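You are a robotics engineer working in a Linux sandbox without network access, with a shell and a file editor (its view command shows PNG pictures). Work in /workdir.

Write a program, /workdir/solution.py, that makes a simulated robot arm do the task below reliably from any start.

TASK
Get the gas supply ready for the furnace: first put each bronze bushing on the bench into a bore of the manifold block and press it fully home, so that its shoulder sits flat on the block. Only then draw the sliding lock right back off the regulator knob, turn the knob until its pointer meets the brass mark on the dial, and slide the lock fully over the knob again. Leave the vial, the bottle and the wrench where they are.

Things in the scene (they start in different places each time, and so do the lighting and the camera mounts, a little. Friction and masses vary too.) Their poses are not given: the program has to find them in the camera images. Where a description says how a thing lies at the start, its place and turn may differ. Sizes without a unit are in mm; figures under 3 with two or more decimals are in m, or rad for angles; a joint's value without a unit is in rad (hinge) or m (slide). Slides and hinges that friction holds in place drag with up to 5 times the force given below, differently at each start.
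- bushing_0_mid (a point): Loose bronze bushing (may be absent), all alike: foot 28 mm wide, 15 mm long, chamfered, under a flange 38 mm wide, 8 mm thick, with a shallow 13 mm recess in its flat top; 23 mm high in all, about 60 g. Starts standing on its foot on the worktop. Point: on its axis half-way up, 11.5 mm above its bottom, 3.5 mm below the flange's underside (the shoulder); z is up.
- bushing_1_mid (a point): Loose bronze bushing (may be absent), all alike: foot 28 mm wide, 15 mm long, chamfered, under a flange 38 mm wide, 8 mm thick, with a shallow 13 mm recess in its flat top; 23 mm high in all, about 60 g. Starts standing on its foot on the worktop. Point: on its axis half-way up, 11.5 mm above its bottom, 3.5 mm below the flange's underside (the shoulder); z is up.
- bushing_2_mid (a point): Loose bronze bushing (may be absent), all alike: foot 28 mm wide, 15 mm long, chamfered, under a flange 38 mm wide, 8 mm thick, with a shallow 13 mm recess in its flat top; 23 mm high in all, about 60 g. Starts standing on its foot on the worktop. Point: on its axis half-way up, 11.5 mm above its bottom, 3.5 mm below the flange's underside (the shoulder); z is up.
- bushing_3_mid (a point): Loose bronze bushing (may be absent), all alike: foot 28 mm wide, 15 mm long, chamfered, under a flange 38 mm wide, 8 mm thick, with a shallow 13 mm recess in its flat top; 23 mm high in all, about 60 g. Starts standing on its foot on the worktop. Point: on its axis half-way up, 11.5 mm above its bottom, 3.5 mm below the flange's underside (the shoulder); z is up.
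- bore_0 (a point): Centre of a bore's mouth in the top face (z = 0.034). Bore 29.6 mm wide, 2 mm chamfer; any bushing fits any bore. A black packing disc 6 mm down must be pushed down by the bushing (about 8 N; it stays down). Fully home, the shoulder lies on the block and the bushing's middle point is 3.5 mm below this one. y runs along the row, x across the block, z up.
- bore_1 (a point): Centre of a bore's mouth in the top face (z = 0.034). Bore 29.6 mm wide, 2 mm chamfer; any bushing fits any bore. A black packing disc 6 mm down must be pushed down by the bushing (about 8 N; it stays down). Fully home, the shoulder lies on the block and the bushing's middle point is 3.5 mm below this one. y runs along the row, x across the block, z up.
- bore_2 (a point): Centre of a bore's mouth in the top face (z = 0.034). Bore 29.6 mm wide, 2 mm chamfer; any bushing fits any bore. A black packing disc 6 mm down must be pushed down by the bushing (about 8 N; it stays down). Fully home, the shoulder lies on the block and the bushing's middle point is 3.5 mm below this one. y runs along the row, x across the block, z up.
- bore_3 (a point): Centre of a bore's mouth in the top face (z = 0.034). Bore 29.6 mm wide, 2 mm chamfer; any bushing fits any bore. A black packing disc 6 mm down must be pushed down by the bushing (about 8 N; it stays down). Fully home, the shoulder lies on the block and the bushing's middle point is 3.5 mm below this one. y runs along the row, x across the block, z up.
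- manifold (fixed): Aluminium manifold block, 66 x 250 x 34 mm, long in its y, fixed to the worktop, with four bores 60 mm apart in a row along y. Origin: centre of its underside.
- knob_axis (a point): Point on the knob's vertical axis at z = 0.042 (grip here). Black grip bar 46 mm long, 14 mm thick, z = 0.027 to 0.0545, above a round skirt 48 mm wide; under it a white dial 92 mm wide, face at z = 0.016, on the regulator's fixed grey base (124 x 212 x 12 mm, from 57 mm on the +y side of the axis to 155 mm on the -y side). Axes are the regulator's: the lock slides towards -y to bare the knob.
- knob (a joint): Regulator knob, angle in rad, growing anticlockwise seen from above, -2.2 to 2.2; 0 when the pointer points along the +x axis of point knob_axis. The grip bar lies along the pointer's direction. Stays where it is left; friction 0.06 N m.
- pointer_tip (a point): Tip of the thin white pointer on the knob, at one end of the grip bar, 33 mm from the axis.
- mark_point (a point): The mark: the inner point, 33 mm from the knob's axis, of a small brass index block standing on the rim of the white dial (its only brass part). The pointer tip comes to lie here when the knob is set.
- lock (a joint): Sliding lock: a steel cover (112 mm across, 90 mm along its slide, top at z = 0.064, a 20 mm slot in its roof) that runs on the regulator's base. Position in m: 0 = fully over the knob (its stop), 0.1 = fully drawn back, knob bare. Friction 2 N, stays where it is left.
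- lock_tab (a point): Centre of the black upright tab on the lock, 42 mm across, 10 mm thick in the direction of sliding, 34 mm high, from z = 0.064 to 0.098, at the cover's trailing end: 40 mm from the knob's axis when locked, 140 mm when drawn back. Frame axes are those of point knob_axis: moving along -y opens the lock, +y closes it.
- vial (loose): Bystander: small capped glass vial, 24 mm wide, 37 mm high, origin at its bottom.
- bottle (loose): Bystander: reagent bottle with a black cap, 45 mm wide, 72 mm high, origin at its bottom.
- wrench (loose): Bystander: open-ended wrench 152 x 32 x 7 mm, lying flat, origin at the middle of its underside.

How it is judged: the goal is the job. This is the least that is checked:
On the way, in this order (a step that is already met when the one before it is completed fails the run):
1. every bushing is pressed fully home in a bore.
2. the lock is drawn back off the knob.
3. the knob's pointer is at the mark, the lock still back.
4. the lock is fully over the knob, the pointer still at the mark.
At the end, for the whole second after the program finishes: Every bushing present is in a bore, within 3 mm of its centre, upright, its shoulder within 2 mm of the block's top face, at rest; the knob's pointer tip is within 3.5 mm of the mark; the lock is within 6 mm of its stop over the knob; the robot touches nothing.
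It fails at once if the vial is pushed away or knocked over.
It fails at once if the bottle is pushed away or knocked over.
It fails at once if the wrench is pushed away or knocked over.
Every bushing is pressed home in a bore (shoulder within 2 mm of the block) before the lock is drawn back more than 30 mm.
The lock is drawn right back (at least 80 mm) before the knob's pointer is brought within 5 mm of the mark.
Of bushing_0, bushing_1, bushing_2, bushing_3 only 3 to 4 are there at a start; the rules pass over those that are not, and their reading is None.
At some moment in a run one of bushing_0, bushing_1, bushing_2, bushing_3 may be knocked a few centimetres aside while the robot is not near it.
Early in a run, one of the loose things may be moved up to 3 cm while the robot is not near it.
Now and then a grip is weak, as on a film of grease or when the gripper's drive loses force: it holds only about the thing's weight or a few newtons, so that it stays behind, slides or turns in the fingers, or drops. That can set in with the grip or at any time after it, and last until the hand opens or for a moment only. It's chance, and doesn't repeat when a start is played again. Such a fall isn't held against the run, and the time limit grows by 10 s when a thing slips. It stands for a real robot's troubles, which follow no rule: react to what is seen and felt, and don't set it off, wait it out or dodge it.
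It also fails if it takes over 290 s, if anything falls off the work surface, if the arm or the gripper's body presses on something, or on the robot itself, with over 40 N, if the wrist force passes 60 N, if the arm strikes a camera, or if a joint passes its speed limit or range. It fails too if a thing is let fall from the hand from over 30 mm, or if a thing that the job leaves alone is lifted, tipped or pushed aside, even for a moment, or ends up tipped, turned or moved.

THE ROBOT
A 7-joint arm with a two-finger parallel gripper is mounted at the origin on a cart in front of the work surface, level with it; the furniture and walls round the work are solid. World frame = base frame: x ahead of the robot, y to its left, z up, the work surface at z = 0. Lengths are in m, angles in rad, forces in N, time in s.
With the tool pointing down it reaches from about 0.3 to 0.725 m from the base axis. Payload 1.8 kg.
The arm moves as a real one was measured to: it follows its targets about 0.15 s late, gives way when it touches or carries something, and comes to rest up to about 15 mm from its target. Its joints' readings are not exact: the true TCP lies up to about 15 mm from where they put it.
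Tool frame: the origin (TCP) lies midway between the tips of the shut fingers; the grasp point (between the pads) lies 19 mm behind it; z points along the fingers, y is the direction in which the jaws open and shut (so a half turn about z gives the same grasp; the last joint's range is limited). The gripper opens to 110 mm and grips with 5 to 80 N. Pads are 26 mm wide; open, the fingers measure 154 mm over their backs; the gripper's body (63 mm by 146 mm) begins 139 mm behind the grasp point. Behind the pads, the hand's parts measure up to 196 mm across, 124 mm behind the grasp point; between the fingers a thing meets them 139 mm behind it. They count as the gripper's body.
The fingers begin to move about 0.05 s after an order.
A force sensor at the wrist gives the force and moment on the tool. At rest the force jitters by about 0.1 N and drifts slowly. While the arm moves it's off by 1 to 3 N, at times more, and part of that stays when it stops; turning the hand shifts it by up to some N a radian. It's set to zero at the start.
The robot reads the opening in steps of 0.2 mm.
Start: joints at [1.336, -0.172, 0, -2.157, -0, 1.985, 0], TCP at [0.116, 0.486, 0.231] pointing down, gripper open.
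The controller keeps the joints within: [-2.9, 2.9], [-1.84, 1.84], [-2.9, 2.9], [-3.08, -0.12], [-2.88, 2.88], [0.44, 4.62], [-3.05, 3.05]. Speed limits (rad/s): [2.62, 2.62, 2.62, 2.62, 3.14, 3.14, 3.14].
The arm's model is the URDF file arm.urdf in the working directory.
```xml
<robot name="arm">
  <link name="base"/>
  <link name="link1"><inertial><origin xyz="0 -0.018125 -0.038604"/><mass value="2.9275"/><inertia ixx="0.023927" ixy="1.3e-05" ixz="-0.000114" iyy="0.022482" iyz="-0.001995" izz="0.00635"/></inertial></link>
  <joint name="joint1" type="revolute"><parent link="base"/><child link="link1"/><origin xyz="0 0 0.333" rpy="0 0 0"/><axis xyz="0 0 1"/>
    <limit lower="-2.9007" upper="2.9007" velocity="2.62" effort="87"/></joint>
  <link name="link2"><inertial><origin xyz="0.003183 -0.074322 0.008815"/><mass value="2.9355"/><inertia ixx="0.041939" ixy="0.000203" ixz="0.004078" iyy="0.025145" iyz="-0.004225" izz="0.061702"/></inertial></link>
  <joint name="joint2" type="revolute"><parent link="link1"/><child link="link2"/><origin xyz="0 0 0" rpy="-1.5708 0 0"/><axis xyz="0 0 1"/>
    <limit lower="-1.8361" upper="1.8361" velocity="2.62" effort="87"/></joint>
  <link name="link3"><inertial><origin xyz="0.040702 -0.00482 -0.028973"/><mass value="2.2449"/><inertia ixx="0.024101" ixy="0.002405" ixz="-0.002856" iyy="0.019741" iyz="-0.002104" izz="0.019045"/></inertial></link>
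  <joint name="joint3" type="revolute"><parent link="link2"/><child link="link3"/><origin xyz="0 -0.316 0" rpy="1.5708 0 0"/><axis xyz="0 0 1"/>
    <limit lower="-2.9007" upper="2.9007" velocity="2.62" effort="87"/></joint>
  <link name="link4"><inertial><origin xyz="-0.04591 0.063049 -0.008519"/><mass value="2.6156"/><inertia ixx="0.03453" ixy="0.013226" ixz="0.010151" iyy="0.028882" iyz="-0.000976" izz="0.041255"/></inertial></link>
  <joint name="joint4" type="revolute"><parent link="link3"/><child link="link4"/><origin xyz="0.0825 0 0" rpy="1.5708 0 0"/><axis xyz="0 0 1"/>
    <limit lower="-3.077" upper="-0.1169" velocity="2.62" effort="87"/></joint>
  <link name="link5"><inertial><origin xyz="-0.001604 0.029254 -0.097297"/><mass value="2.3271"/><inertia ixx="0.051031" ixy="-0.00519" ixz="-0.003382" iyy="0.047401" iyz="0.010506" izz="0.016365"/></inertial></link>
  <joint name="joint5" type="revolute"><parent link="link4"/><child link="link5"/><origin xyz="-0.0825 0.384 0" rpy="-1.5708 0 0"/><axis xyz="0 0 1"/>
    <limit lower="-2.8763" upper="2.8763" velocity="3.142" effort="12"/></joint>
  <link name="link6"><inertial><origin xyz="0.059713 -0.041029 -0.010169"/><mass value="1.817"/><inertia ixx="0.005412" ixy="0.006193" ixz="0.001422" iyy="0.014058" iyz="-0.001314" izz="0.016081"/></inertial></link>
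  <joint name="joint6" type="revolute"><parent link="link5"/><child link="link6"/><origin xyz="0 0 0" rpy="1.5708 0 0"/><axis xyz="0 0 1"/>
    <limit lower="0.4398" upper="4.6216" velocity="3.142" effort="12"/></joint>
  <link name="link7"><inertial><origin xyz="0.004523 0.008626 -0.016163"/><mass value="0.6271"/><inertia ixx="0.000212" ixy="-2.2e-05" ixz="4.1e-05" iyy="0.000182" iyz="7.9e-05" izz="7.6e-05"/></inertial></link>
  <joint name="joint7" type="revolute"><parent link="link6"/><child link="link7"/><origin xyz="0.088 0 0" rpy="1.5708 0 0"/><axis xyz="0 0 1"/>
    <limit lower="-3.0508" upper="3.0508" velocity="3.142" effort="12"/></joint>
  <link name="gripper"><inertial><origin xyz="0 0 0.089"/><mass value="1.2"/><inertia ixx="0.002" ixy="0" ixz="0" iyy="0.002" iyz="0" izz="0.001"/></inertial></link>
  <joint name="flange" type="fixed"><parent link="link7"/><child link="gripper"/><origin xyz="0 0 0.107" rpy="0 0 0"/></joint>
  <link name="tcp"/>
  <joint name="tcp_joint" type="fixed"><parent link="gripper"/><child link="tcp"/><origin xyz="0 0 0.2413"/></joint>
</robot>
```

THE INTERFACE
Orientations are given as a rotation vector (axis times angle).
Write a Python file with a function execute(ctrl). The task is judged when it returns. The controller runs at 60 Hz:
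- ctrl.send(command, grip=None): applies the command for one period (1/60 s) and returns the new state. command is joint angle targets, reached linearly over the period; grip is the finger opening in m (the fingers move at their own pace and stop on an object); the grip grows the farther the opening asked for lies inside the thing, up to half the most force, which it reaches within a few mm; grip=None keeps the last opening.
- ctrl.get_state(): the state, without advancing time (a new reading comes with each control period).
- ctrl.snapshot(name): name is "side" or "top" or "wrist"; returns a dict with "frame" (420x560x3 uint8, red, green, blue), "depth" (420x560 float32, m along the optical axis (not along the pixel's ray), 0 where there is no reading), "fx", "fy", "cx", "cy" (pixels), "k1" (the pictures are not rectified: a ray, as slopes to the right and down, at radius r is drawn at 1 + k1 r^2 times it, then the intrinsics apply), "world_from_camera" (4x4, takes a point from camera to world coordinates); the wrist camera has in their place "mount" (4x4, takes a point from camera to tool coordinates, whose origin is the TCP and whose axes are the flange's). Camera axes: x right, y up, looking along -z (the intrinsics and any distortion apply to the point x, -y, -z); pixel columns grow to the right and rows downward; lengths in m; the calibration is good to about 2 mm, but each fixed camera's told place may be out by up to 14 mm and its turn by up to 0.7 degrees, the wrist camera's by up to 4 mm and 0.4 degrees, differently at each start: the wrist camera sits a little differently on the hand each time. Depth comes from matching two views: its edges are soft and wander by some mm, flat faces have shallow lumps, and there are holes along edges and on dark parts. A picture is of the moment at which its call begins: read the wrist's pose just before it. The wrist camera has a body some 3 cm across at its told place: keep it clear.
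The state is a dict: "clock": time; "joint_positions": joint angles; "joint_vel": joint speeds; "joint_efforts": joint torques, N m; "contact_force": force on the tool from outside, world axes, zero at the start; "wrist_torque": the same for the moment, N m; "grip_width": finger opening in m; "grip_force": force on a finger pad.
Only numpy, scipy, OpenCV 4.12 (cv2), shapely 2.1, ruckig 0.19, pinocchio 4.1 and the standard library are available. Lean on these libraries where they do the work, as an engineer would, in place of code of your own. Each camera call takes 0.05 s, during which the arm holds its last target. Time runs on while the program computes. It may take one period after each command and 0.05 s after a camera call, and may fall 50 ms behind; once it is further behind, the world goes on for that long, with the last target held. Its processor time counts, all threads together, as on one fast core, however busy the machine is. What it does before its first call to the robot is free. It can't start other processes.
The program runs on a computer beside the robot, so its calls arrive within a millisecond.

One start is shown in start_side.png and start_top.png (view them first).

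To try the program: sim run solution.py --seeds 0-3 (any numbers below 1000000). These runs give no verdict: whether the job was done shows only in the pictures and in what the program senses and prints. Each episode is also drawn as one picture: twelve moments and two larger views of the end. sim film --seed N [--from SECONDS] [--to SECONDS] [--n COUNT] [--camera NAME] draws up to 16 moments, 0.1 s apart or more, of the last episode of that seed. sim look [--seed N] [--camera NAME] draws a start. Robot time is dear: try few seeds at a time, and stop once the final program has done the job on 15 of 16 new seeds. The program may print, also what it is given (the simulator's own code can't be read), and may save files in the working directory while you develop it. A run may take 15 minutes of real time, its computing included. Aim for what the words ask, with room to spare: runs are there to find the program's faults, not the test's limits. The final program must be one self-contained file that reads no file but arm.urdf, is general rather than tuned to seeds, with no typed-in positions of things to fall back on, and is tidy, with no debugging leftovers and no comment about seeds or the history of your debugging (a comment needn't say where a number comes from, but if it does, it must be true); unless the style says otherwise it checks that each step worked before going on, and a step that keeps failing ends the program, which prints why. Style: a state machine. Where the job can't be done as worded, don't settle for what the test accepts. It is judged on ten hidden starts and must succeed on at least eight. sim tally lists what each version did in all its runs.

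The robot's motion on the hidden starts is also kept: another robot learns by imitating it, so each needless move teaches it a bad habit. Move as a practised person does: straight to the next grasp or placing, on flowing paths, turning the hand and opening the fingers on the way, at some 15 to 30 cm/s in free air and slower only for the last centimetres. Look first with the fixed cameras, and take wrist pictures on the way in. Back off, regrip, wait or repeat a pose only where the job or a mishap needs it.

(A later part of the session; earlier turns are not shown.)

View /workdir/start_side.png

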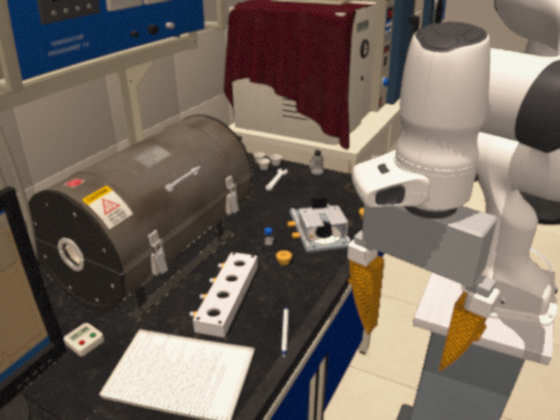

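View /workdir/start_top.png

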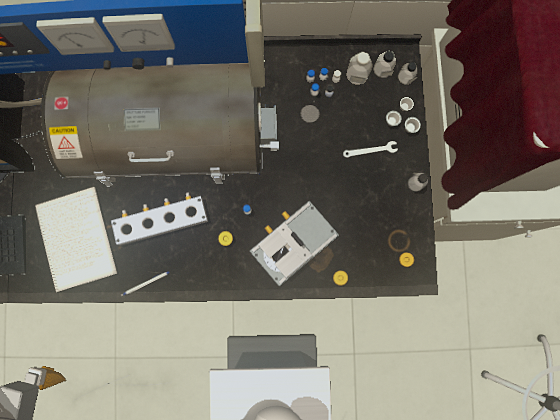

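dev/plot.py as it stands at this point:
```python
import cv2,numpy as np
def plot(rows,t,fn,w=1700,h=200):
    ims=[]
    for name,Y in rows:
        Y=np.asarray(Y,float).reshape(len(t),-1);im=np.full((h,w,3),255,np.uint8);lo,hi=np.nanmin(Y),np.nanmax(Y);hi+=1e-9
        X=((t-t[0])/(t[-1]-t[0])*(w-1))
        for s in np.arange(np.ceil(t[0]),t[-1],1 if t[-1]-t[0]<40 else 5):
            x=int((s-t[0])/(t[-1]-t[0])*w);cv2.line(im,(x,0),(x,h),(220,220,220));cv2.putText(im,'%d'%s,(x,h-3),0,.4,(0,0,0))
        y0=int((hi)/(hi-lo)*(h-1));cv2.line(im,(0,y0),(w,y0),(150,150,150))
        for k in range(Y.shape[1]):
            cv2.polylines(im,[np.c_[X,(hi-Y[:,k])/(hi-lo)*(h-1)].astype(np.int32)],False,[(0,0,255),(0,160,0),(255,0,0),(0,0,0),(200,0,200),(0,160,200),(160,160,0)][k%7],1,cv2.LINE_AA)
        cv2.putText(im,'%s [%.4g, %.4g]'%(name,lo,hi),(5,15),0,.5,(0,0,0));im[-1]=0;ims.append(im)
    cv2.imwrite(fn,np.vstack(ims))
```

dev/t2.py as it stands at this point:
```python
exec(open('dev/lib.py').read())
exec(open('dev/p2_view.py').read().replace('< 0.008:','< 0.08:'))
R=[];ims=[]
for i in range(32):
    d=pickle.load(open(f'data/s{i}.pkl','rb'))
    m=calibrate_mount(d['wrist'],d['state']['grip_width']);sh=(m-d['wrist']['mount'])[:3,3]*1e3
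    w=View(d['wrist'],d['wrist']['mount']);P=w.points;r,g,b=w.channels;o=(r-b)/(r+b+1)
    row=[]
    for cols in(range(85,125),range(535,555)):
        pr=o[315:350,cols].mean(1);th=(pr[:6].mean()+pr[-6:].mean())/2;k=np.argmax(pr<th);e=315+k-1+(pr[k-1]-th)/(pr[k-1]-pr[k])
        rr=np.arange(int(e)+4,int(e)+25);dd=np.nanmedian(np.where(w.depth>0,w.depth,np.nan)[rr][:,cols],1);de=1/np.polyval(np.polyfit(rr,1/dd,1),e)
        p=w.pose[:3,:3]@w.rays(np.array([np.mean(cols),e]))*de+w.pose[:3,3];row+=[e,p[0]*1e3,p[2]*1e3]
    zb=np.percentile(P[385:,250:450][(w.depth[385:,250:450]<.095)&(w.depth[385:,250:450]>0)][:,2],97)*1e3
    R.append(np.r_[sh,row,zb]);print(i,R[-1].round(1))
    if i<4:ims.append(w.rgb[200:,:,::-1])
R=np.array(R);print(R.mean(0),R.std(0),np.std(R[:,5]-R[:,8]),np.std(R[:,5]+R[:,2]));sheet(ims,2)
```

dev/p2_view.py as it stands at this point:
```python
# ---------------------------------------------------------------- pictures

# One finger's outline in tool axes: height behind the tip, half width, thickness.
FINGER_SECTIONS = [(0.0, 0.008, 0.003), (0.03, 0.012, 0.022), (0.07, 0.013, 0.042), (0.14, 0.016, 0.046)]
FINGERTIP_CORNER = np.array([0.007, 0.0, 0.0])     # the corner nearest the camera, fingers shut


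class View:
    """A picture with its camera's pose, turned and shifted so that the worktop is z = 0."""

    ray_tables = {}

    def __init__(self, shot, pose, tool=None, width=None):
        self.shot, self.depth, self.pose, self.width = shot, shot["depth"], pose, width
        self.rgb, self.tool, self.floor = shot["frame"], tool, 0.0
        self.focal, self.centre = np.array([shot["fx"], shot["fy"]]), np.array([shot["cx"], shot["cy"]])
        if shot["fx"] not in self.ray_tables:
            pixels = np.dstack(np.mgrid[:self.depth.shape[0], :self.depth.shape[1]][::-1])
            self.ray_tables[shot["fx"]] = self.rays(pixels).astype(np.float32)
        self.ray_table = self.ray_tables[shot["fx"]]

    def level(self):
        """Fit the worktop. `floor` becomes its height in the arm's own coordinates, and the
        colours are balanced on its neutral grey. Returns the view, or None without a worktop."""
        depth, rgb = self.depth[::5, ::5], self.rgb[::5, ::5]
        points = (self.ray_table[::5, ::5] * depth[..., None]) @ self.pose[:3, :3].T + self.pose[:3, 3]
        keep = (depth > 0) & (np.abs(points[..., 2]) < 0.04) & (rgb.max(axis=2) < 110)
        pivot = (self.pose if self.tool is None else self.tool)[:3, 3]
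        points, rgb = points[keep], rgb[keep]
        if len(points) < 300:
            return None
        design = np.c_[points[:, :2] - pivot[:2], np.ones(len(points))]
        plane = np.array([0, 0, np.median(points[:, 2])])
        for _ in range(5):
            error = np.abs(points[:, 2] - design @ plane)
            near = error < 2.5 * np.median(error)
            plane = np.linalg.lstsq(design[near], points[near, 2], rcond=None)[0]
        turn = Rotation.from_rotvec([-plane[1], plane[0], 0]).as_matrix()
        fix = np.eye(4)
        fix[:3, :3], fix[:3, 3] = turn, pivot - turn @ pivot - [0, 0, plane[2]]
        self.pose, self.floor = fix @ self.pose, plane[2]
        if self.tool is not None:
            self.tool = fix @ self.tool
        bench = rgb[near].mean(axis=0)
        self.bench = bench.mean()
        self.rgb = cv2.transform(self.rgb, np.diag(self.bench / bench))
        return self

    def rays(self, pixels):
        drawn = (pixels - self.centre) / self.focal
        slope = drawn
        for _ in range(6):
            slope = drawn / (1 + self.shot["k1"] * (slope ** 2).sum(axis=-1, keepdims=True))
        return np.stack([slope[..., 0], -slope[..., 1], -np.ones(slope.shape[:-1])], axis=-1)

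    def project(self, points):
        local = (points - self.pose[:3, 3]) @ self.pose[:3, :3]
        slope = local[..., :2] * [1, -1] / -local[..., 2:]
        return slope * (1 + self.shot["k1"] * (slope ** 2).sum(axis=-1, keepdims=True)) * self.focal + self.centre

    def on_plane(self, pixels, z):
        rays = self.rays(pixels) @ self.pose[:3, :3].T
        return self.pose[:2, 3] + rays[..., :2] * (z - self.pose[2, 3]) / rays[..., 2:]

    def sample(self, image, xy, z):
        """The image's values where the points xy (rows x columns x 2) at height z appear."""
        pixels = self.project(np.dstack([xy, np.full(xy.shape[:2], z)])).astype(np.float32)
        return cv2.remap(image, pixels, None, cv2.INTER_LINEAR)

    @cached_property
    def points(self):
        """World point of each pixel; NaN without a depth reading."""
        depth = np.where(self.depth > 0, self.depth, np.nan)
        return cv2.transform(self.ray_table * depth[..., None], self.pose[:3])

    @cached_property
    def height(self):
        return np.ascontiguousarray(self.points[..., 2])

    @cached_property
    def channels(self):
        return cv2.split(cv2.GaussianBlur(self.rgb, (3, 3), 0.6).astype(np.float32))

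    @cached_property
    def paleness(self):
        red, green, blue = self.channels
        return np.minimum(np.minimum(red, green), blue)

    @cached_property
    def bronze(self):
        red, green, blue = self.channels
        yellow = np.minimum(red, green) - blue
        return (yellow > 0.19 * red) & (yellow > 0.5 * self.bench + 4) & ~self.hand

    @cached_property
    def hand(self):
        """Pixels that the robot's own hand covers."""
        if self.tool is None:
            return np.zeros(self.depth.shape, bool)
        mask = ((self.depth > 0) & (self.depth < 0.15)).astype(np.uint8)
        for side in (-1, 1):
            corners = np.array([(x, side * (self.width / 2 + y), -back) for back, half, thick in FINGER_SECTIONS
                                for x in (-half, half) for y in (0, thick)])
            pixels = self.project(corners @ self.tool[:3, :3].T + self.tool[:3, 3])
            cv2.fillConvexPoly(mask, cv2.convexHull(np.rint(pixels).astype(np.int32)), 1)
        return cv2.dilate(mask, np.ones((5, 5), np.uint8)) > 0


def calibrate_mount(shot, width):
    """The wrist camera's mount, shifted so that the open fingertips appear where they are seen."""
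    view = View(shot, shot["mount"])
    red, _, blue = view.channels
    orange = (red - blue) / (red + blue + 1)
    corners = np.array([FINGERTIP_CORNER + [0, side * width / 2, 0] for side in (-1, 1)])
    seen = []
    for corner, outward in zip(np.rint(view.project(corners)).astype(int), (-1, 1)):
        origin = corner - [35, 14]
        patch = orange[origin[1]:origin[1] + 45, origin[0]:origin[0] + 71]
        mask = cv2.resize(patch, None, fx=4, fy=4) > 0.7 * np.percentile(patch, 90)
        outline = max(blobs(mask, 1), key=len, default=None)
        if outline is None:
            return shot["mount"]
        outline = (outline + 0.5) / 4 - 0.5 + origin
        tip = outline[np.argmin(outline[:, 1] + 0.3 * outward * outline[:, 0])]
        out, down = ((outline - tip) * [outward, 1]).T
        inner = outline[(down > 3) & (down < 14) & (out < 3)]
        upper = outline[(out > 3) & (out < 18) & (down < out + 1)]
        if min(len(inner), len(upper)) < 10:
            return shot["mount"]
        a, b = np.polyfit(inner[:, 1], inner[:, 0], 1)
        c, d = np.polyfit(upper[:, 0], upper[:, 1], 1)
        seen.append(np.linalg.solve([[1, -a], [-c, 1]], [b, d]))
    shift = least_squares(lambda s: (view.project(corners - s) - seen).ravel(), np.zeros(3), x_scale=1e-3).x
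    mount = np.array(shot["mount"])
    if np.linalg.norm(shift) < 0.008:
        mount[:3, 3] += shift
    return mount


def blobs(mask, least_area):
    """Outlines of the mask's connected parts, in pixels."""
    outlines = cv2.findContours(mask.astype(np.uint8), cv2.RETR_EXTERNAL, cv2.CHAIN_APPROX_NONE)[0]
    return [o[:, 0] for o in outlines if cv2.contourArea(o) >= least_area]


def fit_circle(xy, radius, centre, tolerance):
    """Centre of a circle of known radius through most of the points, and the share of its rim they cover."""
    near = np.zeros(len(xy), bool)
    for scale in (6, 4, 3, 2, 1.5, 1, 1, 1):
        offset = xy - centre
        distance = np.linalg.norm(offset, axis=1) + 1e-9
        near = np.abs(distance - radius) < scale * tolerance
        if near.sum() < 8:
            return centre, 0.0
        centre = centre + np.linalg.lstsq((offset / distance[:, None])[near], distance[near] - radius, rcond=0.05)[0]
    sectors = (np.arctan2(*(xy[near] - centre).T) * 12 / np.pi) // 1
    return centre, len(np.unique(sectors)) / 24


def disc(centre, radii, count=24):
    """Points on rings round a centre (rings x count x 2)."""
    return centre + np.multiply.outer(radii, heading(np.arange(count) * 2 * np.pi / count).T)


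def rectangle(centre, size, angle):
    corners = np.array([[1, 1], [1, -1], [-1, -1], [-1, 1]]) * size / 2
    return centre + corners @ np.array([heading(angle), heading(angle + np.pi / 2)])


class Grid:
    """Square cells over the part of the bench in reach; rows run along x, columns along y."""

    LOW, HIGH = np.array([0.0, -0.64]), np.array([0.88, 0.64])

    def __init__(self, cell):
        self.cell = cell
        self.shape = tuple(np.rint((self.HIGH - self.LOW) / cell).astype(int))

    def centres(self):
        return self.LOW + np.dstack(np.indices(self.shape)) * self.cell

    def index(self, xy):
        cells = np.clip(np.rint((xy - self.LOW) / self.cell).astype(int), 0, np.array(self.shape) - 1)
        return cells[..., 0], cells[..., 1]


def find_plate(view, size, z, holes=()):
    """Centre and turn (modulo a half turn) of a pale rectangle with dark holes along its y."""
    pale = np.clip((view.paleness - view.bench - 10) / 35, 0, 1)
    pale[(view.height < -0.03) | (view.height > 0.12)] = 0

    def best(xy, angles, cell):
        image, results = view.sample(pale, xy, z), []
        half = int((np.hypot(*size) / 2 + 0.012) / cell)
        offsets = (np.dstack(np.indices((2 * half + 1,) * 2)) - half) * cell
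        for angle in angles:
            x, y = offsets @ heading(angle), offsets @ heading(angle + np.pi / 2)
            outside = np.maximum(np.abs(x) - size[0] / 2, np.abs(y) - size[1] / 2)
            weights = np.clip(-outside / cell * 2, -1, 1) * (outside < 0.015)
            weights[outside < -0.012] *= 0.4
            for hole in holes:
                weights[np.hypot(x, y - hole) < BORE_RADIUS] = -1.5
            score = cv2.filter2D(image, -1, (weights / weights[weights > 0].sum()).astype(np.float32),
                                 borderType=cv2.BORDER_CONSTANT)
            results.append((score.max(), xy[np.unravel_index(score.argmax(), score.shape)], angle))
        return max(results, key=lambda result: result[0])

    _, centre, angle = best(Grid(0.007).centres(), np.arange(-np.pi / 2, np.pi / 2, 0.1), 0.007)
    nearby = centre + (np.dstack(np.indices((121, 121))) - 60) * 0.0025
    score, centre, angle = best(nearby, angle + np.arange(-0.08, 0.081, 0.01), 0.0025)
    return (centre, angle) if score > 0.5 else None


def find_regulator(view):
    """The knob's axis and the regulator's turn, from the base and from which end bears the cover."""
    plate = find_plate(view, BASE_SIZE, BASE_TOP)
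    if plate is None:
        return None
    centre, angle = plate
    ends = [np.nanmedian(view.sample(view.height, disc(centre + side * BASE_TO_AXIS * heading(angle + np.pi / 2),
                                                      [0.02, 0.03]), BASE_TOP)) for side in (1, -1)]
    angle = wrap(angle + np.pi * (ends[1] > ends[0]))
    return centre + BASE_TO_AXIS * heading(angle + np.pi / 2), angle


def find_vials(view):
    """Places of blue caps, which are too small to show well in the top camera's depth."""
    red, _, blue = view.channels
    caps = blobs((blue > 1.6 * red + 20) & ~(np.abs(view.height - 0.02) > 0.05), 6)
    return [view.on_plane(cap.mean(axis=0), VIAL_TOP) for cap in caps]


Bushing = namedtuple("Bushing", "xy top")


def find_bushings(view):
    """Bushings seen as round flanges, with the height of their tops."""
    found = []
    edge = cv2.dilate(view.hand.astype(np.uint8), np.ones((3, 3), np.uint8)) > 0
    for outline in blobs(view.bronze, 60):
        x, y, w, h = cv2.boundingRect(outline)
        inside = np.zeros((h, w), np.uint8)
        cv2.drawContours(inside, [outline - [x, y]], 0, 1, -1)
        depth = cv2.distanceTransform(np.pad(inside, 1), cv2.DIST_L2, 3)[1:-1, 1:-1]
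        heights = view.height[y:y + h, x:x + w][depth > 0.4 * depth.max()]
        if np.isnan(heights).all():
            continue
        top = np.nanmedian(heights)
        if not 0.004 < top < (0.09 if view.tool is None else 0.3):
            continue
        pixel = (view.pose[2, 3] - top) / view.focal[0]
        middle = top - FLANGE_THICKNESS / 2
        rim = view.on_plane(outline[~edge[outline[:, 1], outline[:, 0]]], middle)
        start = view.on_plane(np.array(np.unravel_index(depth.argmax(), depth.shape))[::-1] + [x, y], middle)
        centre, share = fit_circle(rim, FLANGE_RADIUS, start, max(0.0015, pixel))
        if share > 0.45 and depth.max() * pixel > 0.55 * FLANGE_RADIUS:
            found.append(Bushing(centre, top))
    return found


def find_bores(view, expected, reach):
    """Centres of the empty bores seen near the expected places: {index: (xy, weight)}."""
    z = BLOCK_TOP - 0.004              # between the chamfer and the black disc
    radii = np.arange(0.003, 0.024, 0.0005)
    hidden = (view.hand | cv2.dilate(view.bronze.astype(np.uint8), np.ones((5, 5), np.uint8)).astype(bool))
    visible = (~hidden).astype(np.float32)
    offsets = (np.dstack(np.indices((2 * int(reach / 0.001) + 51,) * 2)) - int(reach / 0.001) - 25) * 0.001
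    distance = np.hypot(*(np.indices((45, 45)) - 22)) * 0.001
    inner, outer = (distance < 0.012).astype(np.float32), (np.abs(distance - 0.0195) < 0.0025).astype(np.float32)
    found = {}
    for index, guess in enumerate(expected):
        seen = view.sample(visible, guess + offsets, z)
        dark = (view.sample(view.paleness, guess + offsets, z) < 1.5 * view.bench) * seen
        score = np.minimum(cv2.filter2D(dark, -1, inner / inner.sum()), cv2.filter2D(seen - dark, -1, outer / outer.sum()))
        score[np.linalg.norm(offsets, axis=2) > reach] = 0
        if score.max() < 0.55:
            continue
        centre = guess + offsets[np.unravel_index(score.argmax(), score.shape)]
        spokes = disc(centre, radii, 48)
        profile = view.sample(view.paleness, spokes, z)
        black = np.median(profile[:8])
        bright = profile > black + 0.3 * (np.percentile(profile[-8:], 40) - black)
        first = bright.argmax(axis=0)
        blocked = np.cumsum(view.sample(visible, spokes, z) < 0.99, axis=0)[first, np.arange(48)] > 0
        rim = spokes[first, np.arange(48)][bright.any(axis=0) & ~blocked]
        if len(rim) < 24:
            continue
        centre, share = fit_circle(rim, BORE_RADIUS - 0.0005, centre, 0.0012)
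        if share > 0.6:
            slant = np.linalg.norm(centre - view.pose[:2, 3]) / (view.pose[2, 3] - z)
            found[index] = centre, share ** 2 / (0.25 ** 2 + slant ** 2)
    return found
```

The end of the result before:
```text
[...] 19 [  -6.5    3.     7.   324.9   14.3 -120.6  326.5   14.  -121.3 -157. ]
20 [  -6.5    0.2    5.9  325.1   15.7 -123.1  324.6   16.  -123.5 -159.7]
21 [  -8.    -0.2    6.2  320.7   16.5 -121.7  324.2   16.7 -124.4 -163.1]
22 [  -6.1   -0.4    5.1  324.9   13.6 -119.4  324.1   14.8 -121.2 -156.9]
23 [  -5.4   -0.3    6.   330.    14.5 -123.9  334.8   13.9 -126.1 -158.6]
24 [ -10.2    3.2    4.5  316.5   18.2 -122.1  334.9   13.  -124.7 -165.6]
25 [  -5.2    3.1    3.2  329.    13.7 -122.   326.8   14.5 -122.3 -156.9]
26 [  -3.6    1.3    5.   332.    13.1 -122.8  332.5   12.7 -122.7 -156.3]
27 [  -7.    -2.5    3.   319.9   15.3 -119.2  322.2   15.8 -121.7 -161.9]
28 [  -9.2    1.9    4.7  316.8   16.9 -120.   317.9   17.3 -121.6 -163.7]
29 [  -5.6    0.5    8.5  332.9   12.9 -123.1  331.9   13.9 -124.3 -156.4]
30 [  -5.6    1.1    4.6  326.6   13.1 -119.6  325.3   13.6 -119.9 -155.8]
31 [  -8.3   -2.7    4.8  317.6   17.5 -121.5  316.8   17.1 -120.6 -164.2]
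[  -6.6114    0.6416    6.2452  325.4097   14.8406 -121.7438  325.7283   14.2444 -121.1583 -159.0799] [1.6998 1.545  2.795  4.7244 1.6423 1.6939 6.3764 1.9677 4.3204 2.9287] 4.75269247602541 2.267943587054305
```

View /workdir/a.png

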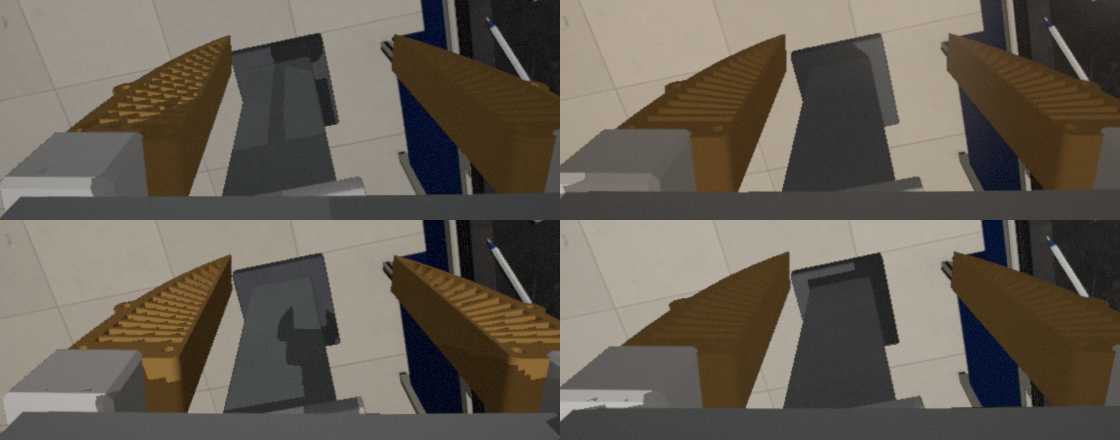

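```bash
cd /workdir; python3 - <<'E'
s=open('dev/p2_view.py').read()
a=s.index('FINGER_SECTIONS =');b=s.index('class View')
s=s[:a]+'''FINGER_SECTIONS = [(0.0, 0.012, 0.005), (0.02, 0.012, 0.015), (0.045, 0.012, 0.026),
                   (0.08, 0.012, 0.041), (0.14, 0.016, 0.044)]
# Landmarks on the hand in tool axes; y counts outwards from the pad's face.
FINGERTIP_CORNER = np.array([0.0118, 0.0016, 0.0])     # the corner on the camera's side
HOLDER_EDGE = np.array([0.0148, 0.02, -0.1217])        # where the orange finger meets its grey holder


'''+s[b:]
a=s.index('def calibrate_mount');b=s.index('def blobs')
s=s[:a]+'''def find_fingertip(view, expected, outward):
    """Pixel at which an open finger's inner and upper edges meet, or None."""
    red, _, blue = view.channels
    left, top = origin = np.rint(expected).astype(int) - [35, 14]
    patch = ((red - blue) / (red + blue + 1))[top:top + 45, left:left + 71]
    outline = max(blobs(cv2.resize(patch, None, fx=4, fy=4) > 0.6 * np.percentile(patch, 90), 1), key=len, default=None)
    if outline is None:
        return None
    outline = (outline + 0.5) / 4 - 0.5 + origin
    tip = outline[np.argmin(outline[:, 1] + 0.3 * outward * outline[:, 0])]
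    out, down = ((outline - tip) * [outward, 1]).T
    inner = outline[(down > 3) & (down < 14) & (out < 3)]
    upper = outline[(out > 3) & (out < 18) & (down < out + 1)]
    if min(len(inner), len(upper)) < 10:
        return None
    a, b = np.polyfit(inner[:, 1], inner[:, 0], 1)
    c, d = np.polyfit(upper[:, 0], upper[:, 1], 1)
    return np.linalg.solve([[1, -a], [-c, 1]], [b, d])


def find_holder_edge(view, expected):
    """Tool z of the edge between finger and holder, from its row and the depth of the holder's face."""
    red, _, blue = view.channels
    column, row = np.rint(expected).astype(int)
    columns, first = slice(column - 20, column + 20), row - 20
    orange = ((red - blue) / (red + blue + 1))[first:first + 40, columns].mean(axis=1)
    drops = np.maximum(orange[:-1] - orange[1:], 0) ** 3
    edge = first + 0.5 + drops @ np.arange(len(drops)) / (drops.sum() + 1e-12)
    rows = int(edge) + np.arange(4, 25)
    nearness = 1 / np.maximum(np.median(view.depth[rows, columns], axis=1), 1e-3)
    ray = view.pose[:3, :3] @ view.rays(np.array([column, edge]))
    return view.pose[2, 3] + ray[2] / np.polyval(np.polyfit(rows, nearness, 1), edge)


def calibrate_mount(shot, width):
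    """The wrist camera's mount, shifted so that the open hand lies where the camera sees it."""
    view, mount = View(shot, shot["mount"]), np.array(shot["mount"])

    def on_finger(landmark, side):
        return (landmark + [0, width / 2, 0]) * [1, side, 1]

    rise = HOLDER_EDGE[2] - find_holder_edge(view, view.project(on_finger(HOLDER_EDGE, -1)))
    shifts = []
    for side in (-1, 1):
        corner = on_finger(FINGERTIP_CORNER, side)
        pixel = find_fingertip(view, view.project(corner), side)
        if pixel is not None:
            shifts.append(np.r_[corner[:2] - view.on_plane(pixel, -rise), rise])
    shifts = [shift for shift in shifts if np.linalg.norm(shift) < 0.008]
    if shifts:
        mount[:3, 3] += np.mean(shifts, axis=0)
    return mount


'''+s[b:]
s+='''
def find_tab(view, guess):
    """Centre of the lock's tab, the only black thing that tall on the regulator, or None."""
    high = (np.abs(view.height - TAB_TOP) < 0.006) & (view.paleness < 1.5 * view.bench) & ~view.hand
    xy = view.points[high][:, :2]
    xy = xy[np.linalg.norm(xy - guess, axis=1) < 0.13]
    if len(xy) < 40:
        return None
    xy = xy[np.linalg.norm(xy - np.median(xy, axis=0), axis=1) < TAB_SIZE[0]]
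    centre, size, _ = cv2.minAreaRect(xy.astype(np.float32))
    return np.array(centre) if 0.6 < max(size) / TAB_SIZE[0] < 1.4 else None
'''
open('dev/p2_view.py','w').write(s)
E
sed -i '/least_squares/d' dev/p0_head.py
cat > dev/t2.py <<'E'
exec(open('dev/lib.py').read())
sh=[]
for i in range(32):
    d=pickle.load(open(f'data/s{i}.pkl','rb'));m=calibrate_mount(d['wrist'],d['state']['grip_width']);sh.append((m-d['wrist']['mount'])[:3,3]*1e3)
print(np.round(sh,1).T,np.mean(sh,0),np.std(sh,0))
E
python3 dev/t2.py
cat > dev/ex2_body.py <<'E'
import pickle
def execute(ctrl):
    np.set_printoptions(precision=4,suppress=True)
    a=Arm(ctrl);L=[];pics=[];st=a.step
    def step(hold=0.):
        st(hold);L.append((a.now,a.pose()-a.reference(a.now),a.pose(),a.force,a.trim.copy(),a.state))
    a.step=step
    shot,_,w=a.snapshot('wrist');m=calibrate_mount(shot,w);print('shift',(m-shot['mount'])[:3,3]*1e3)
    shot=a.snapshot('top')[0];top=View(shot,shot['world_from_camera']).level();axis,ang=find_regulator(top);key=int(shot['frame'].astype(int).sum())
    def look(tag):
        s,T,w=a.snapshot('wrist');pics.append((tag,s,T,w));return View(s,T@m,T,w).level()
    a.opening=0.
    s=a.aim(np.array([.39,.17,.07,.2,0]),FAST);a.run(s.end-.2)
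    for lean in(0,.26):
        s=a.aim(np.array([.39,.17,.025,.2,lean]),BRISK);a.run(s.end);v=look('t');f0=a.force[2]
        s=a.aim(np.array([.39,.17,v.floor+.007,.2,lean]),GENTLE);a.run(s.end);v=look('t')
        s=a.add(-UP*.02,(.008,.3,4));a.run(s.end,lambda:a.force[2]-f0>2);z=a.pose()[2];a.halt();a.run(a.now+.2)
        print('lean',lean,'touch tip height by camera %.2f'%((z-v.floor)*1e3),'later %.2f'%((a.pose()[2]-v.floor)*1e3),a.force)
    u=heading(ang+np.pi/2);tab=axis-.05*u
    a.add(UP*.14,FAST);a.opening=.05;s=a.aim(np.r_[tab,.15,ang,.26],FAST,a.soon+.3);a.run(s.end);v=look('tab');t2=find_tab(v,tab);print(tab,t2,v.floor,ang)
    s=a.aim(np.r_[t2,.11+v.floor,ang,.26]);a.run(s.end);v=look('tab');t2=find_tab(v,tab);print(t2)
    s=a.aim(np.r_[t2,.078+v.floor,ang,.26]);a.run(s.end);a.trimming=False;a.opening=0;a.run(a.now+.5);print(a.width,a.state['grip_force'],a.force);p0=a.pose()
    s=a.add(np.r_[-u*.13,0,0,0],(.06,.4,4));f0=a.force;a.run(s.end,lambda:(a.force-f0)[:2]@u>17);print('slid',(a.pose()-p0)[:2]@u,(a.pose()-p0));a.halt();a.run(a.now+.2);a.opening=.04;a.run(a.now+.3);a.trimming=True
    k=a.pose()[:2]+.14*u;s=a.add(UP*.045,BRISK);s=a.aim(np.r_[k,.12,ang,0],FAST,s.end-.15);a.run(s.start+.3);look('k0');a.run(s.end);look('k1')
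    s=a.aim(np.r_[k,.08,ang-.6,0],FAST);a.run(s.end);look('k2')
    pickle.dump((L,pics,m,k,ang),open('data/ex2_%d.pkl'%key,'wb'));print(key)
E
cat dev/p0_head.py dev/p1_arm.py dev/p2_view.py dev/ex2_body.py > dev/ex2.py; sim run dev/ex2.py --seeds 4-4
```

```text
[[ 0.8  0.8  1.7 -0.9 -1.3 -3.4 -0.3  0.3  0.6 -1.2  1.   2.2 -1.5 -1.1  0.4 -1.   1.6 -2.6  1.1  0.1 -0.7 -1.8  0.5  0.1 -4.1  0.1  2.1 -1.  -2.8  1.   0.8 -2.2]
 [-0.2  2.7 -1.2  0.  -0.3 -1.3 -0.8  0.1  0.5 -1.8  2.7 -2.   0.5 -1.8 -0.5  3.8  0.4 -0.  -1.   1.8 -0.3 -0.9 -1.1 -0.6  2.7  2.8  0.9 -3.1  1.2 -0.2  0.4 -3.4]
 [ 1.3 -0.5 -1.1  1.  -4.8 -2.6  2.  -1.   0.2  0.1 -2.3 -3.   1.1  1.1  0.4  2.6  1.2  0.8  2.1 -1.4  1.  -0.2 -2.4  2.4 -1.6  0.3  1.  -2.7 -2.5  1.5 -2.2 -1. ]] [-0.3337 -0.0003 -0.3019] [1.5628 1.6815 1.8212]
seed 4: ran (19.37 s, 0.23 s of it while the program computed)
  peaks (forces smoothed over 0.04 s; joint_speed as a share of its limit): {'wrist_N': 18.38, 'joint_speed': 0.42}
  printed:
    shift [-1.331  -0.1986 -4.6105]
    lean 0 touch tip height by camera -1.78 later -1.79 [-0.5921  0.5439  2.7144]
    lean 0.26 touch tip height by camera 0.07 later -0.02 [-1.1973  0.4392  2.4236]
    [ 0.5527 -0.2209] [ 0.5631 -0.2331] 0.011772030645983486 -0.3507963267948955
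    [ 0.563  -0.2329]
    0.007866 39.99589181639749 [ 0.3165  0.7795 -0.3805]
    slid -0.08665246175256679 [-0.0292 -0.0816 -0.0001  0.0122 -0.0067]
    77761397
seed 4 drawn, picture: /workdir/pics/film_34_4.png
1 run
```

```bash
cd /workdir; cat > dev/t3.py <<'E'
exec(open('dev/lib.py').read());import sys;sys.path.insert(0,'dev');from plot import plot
L,pics,m,k,ang=pickle.load(open(sys.argv[1],'rb'))
t,e,p,f,tr,s=zip(*L);t=np.array(t);e=np.array(e)
plot([('e',np.clip(e[:,:3]*1e3,-5,5)),('ang',e[:,3:]),('p',np.array(p)[:,:3]),('F',f),('trim',tr),('w',[x['grip_width'] for x in s])],t,'a.png',h=220)
sheet([cv2.resize(x[1]['frame'][60:340,110:450,::-1],None,fx=2.5,fy=2.5,interpolation=cv2.INTER_CUBIC) for x in pics[-4:]],2,'b.png')
E
python3 dev/t3.py data/ex2_77761397.pkl
```

View /workdir/a.png

View /workdir/b.png

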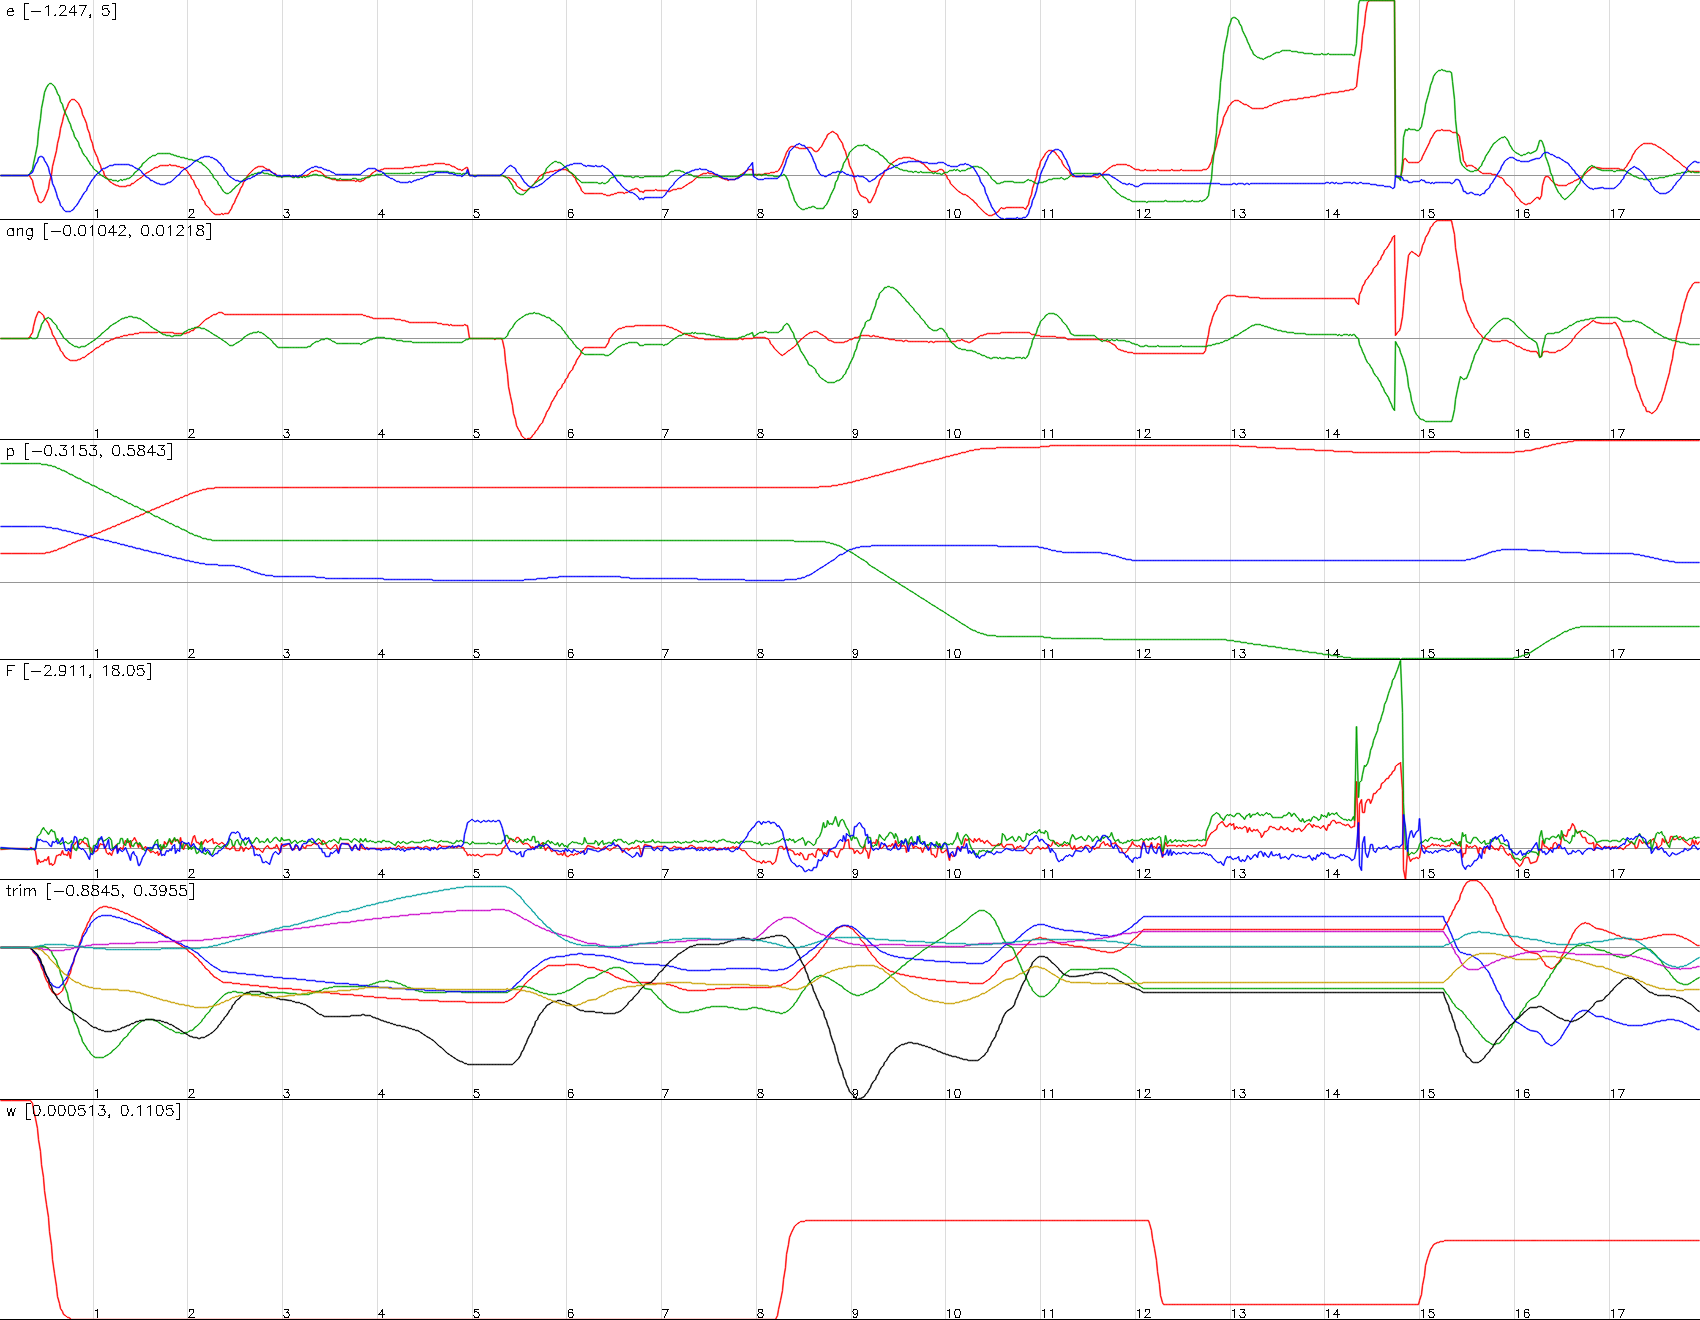

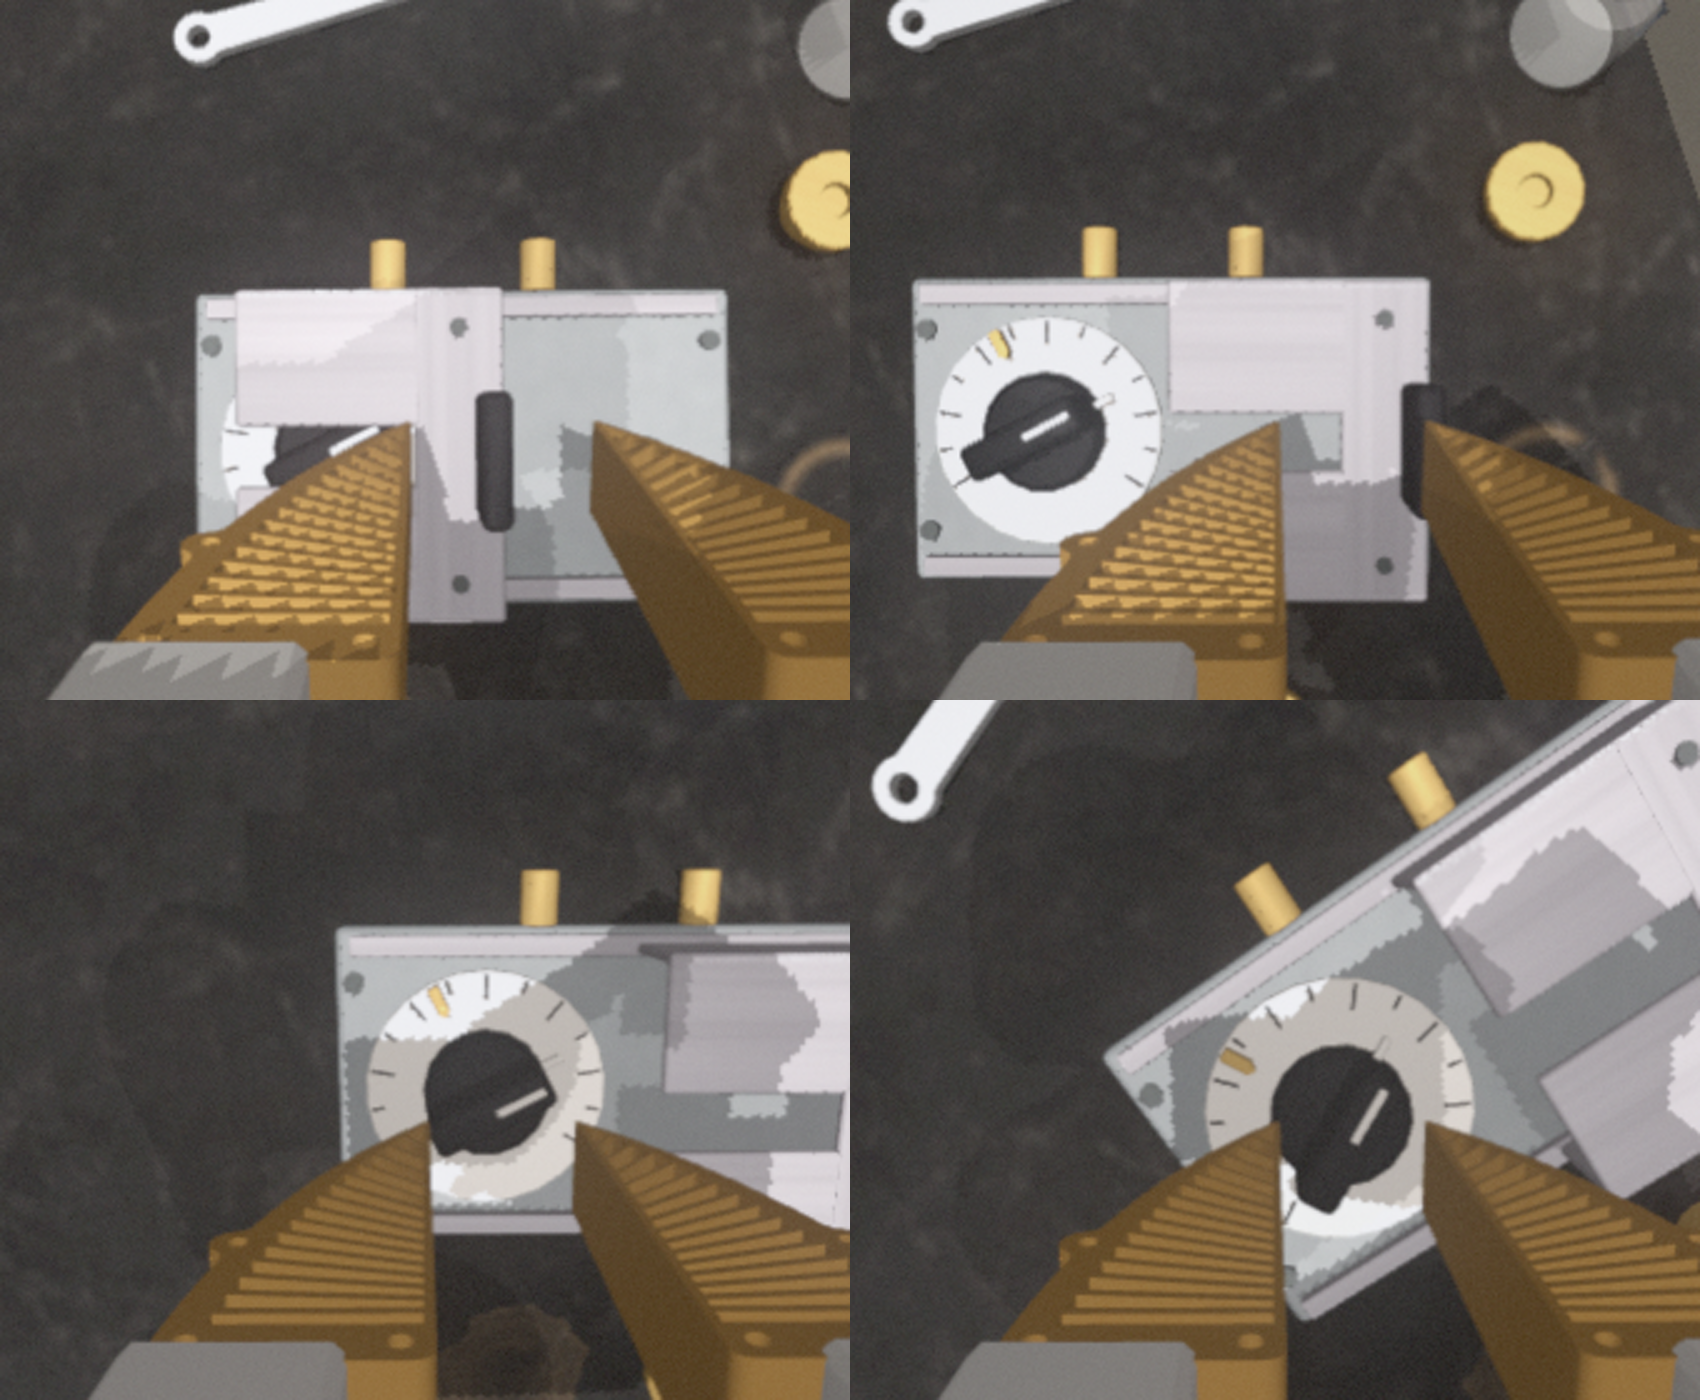

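```bash
cd /workdir; cat > dev/ex3_body.py <<'E'
import pickle
def execute(ctrl):
    np.set_printoptions(precision=2,suppress=True)
    a=Arm(ctrl)
    shot,_,w=a.snapshot('wrist');m=calibrate_mount(shot,w);pics=[shot]
    def look():
        s,T,w=a.snapshot('wrist');pics.append(s);return View(s,T@m,T,w).level()
    a.opening=0.038
    s=a.aim(np.array([.385,.19,.04,.2,.26]),FAST);a.run(s.end);v=look();f0=a.force[2];fl=v.floor
    s=a.aim(np.array([.385,.19,v.floor+.008,.2,.26]),GENTLE);a.run(s.end);v=look()
    s=a.add(-UP*.02,(.01,.3,4));a.run(s.end,lambda:a.force[2]-f0>2);z=a.pose()[2]
    print('shift',(m-shot['mount'])[:3,3]*1e3,'touch %.2f'%((z-v.floor)*1e3),'floor',np.array([fl,v.floor])*1e3)
    pickle.dump(pics,open('data/ex3_%d.pkl'%int((z-v.floor)*1e6),'wb'))
E
cat dev/p0_head.py dev/p1_arm.py dev/p2_view.py dev/ex3_body.py > dev/ex3.py; sim run dev/ex3.py --seeds 0,5,9,10,15,23 | grep "shift\|ran"
cat > dev/t2.py <<'E'
exec(open('dev/lib.py').read())
ims=[]
for i in (0,4,5,9,10,15):
    d=pickle.load(open(f'data/s{i}.pkl','rb'));w=View(d['wrist'],d['wrist']['mount']);x=w.points[230:,:,0];x=x-np.nanmedian(x[60:90,90:150])
    ims+=[w.rgb[230:,:,::-1],cv2.applyColorMap(np.clip(np.nan_to_num(x)*3e4+100,0,255).astype(np.uint8),cv2.COLORMAP_TURBO)]
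sheet(ims,2)
E
python3 dev/t2.py
```

View /workdir/a.png

```text
seed 0: ran (5.4 s, 0.05 s of it while the program computed)
    shift [ 0.93 -0.31  1.11] touch 1.83 floor [7.55 7.17]
seed 5: ran (5.45 s, 0.05 s of it while the program computed)
    shift [-3.34 -1.31 -2.72] touch 1.28 floor [7.84 7.62]
seed 9: ran (5.54 s, 0.06 s of it while the program computed)
    shift [-1.07 -1.63 -0.04] touch 0.42 floor [8.93 8.58]
seed 10: ran (5.43 s, 0.06 s of it while the program computed)
    shift [ 1.1   2.68 -2.7 ] touch 1.68 floor [7.49 7.2 ]
seed 15: ran (5.42 s)
    shift [-0.91  3.7   2.53] touch 1.71 floor [7.7  7.29]
seed 23: ran (5.43 s)
    shift [ 0.02 -0.59  2.39] touch 1.41 floor [7.85 7.58]
```

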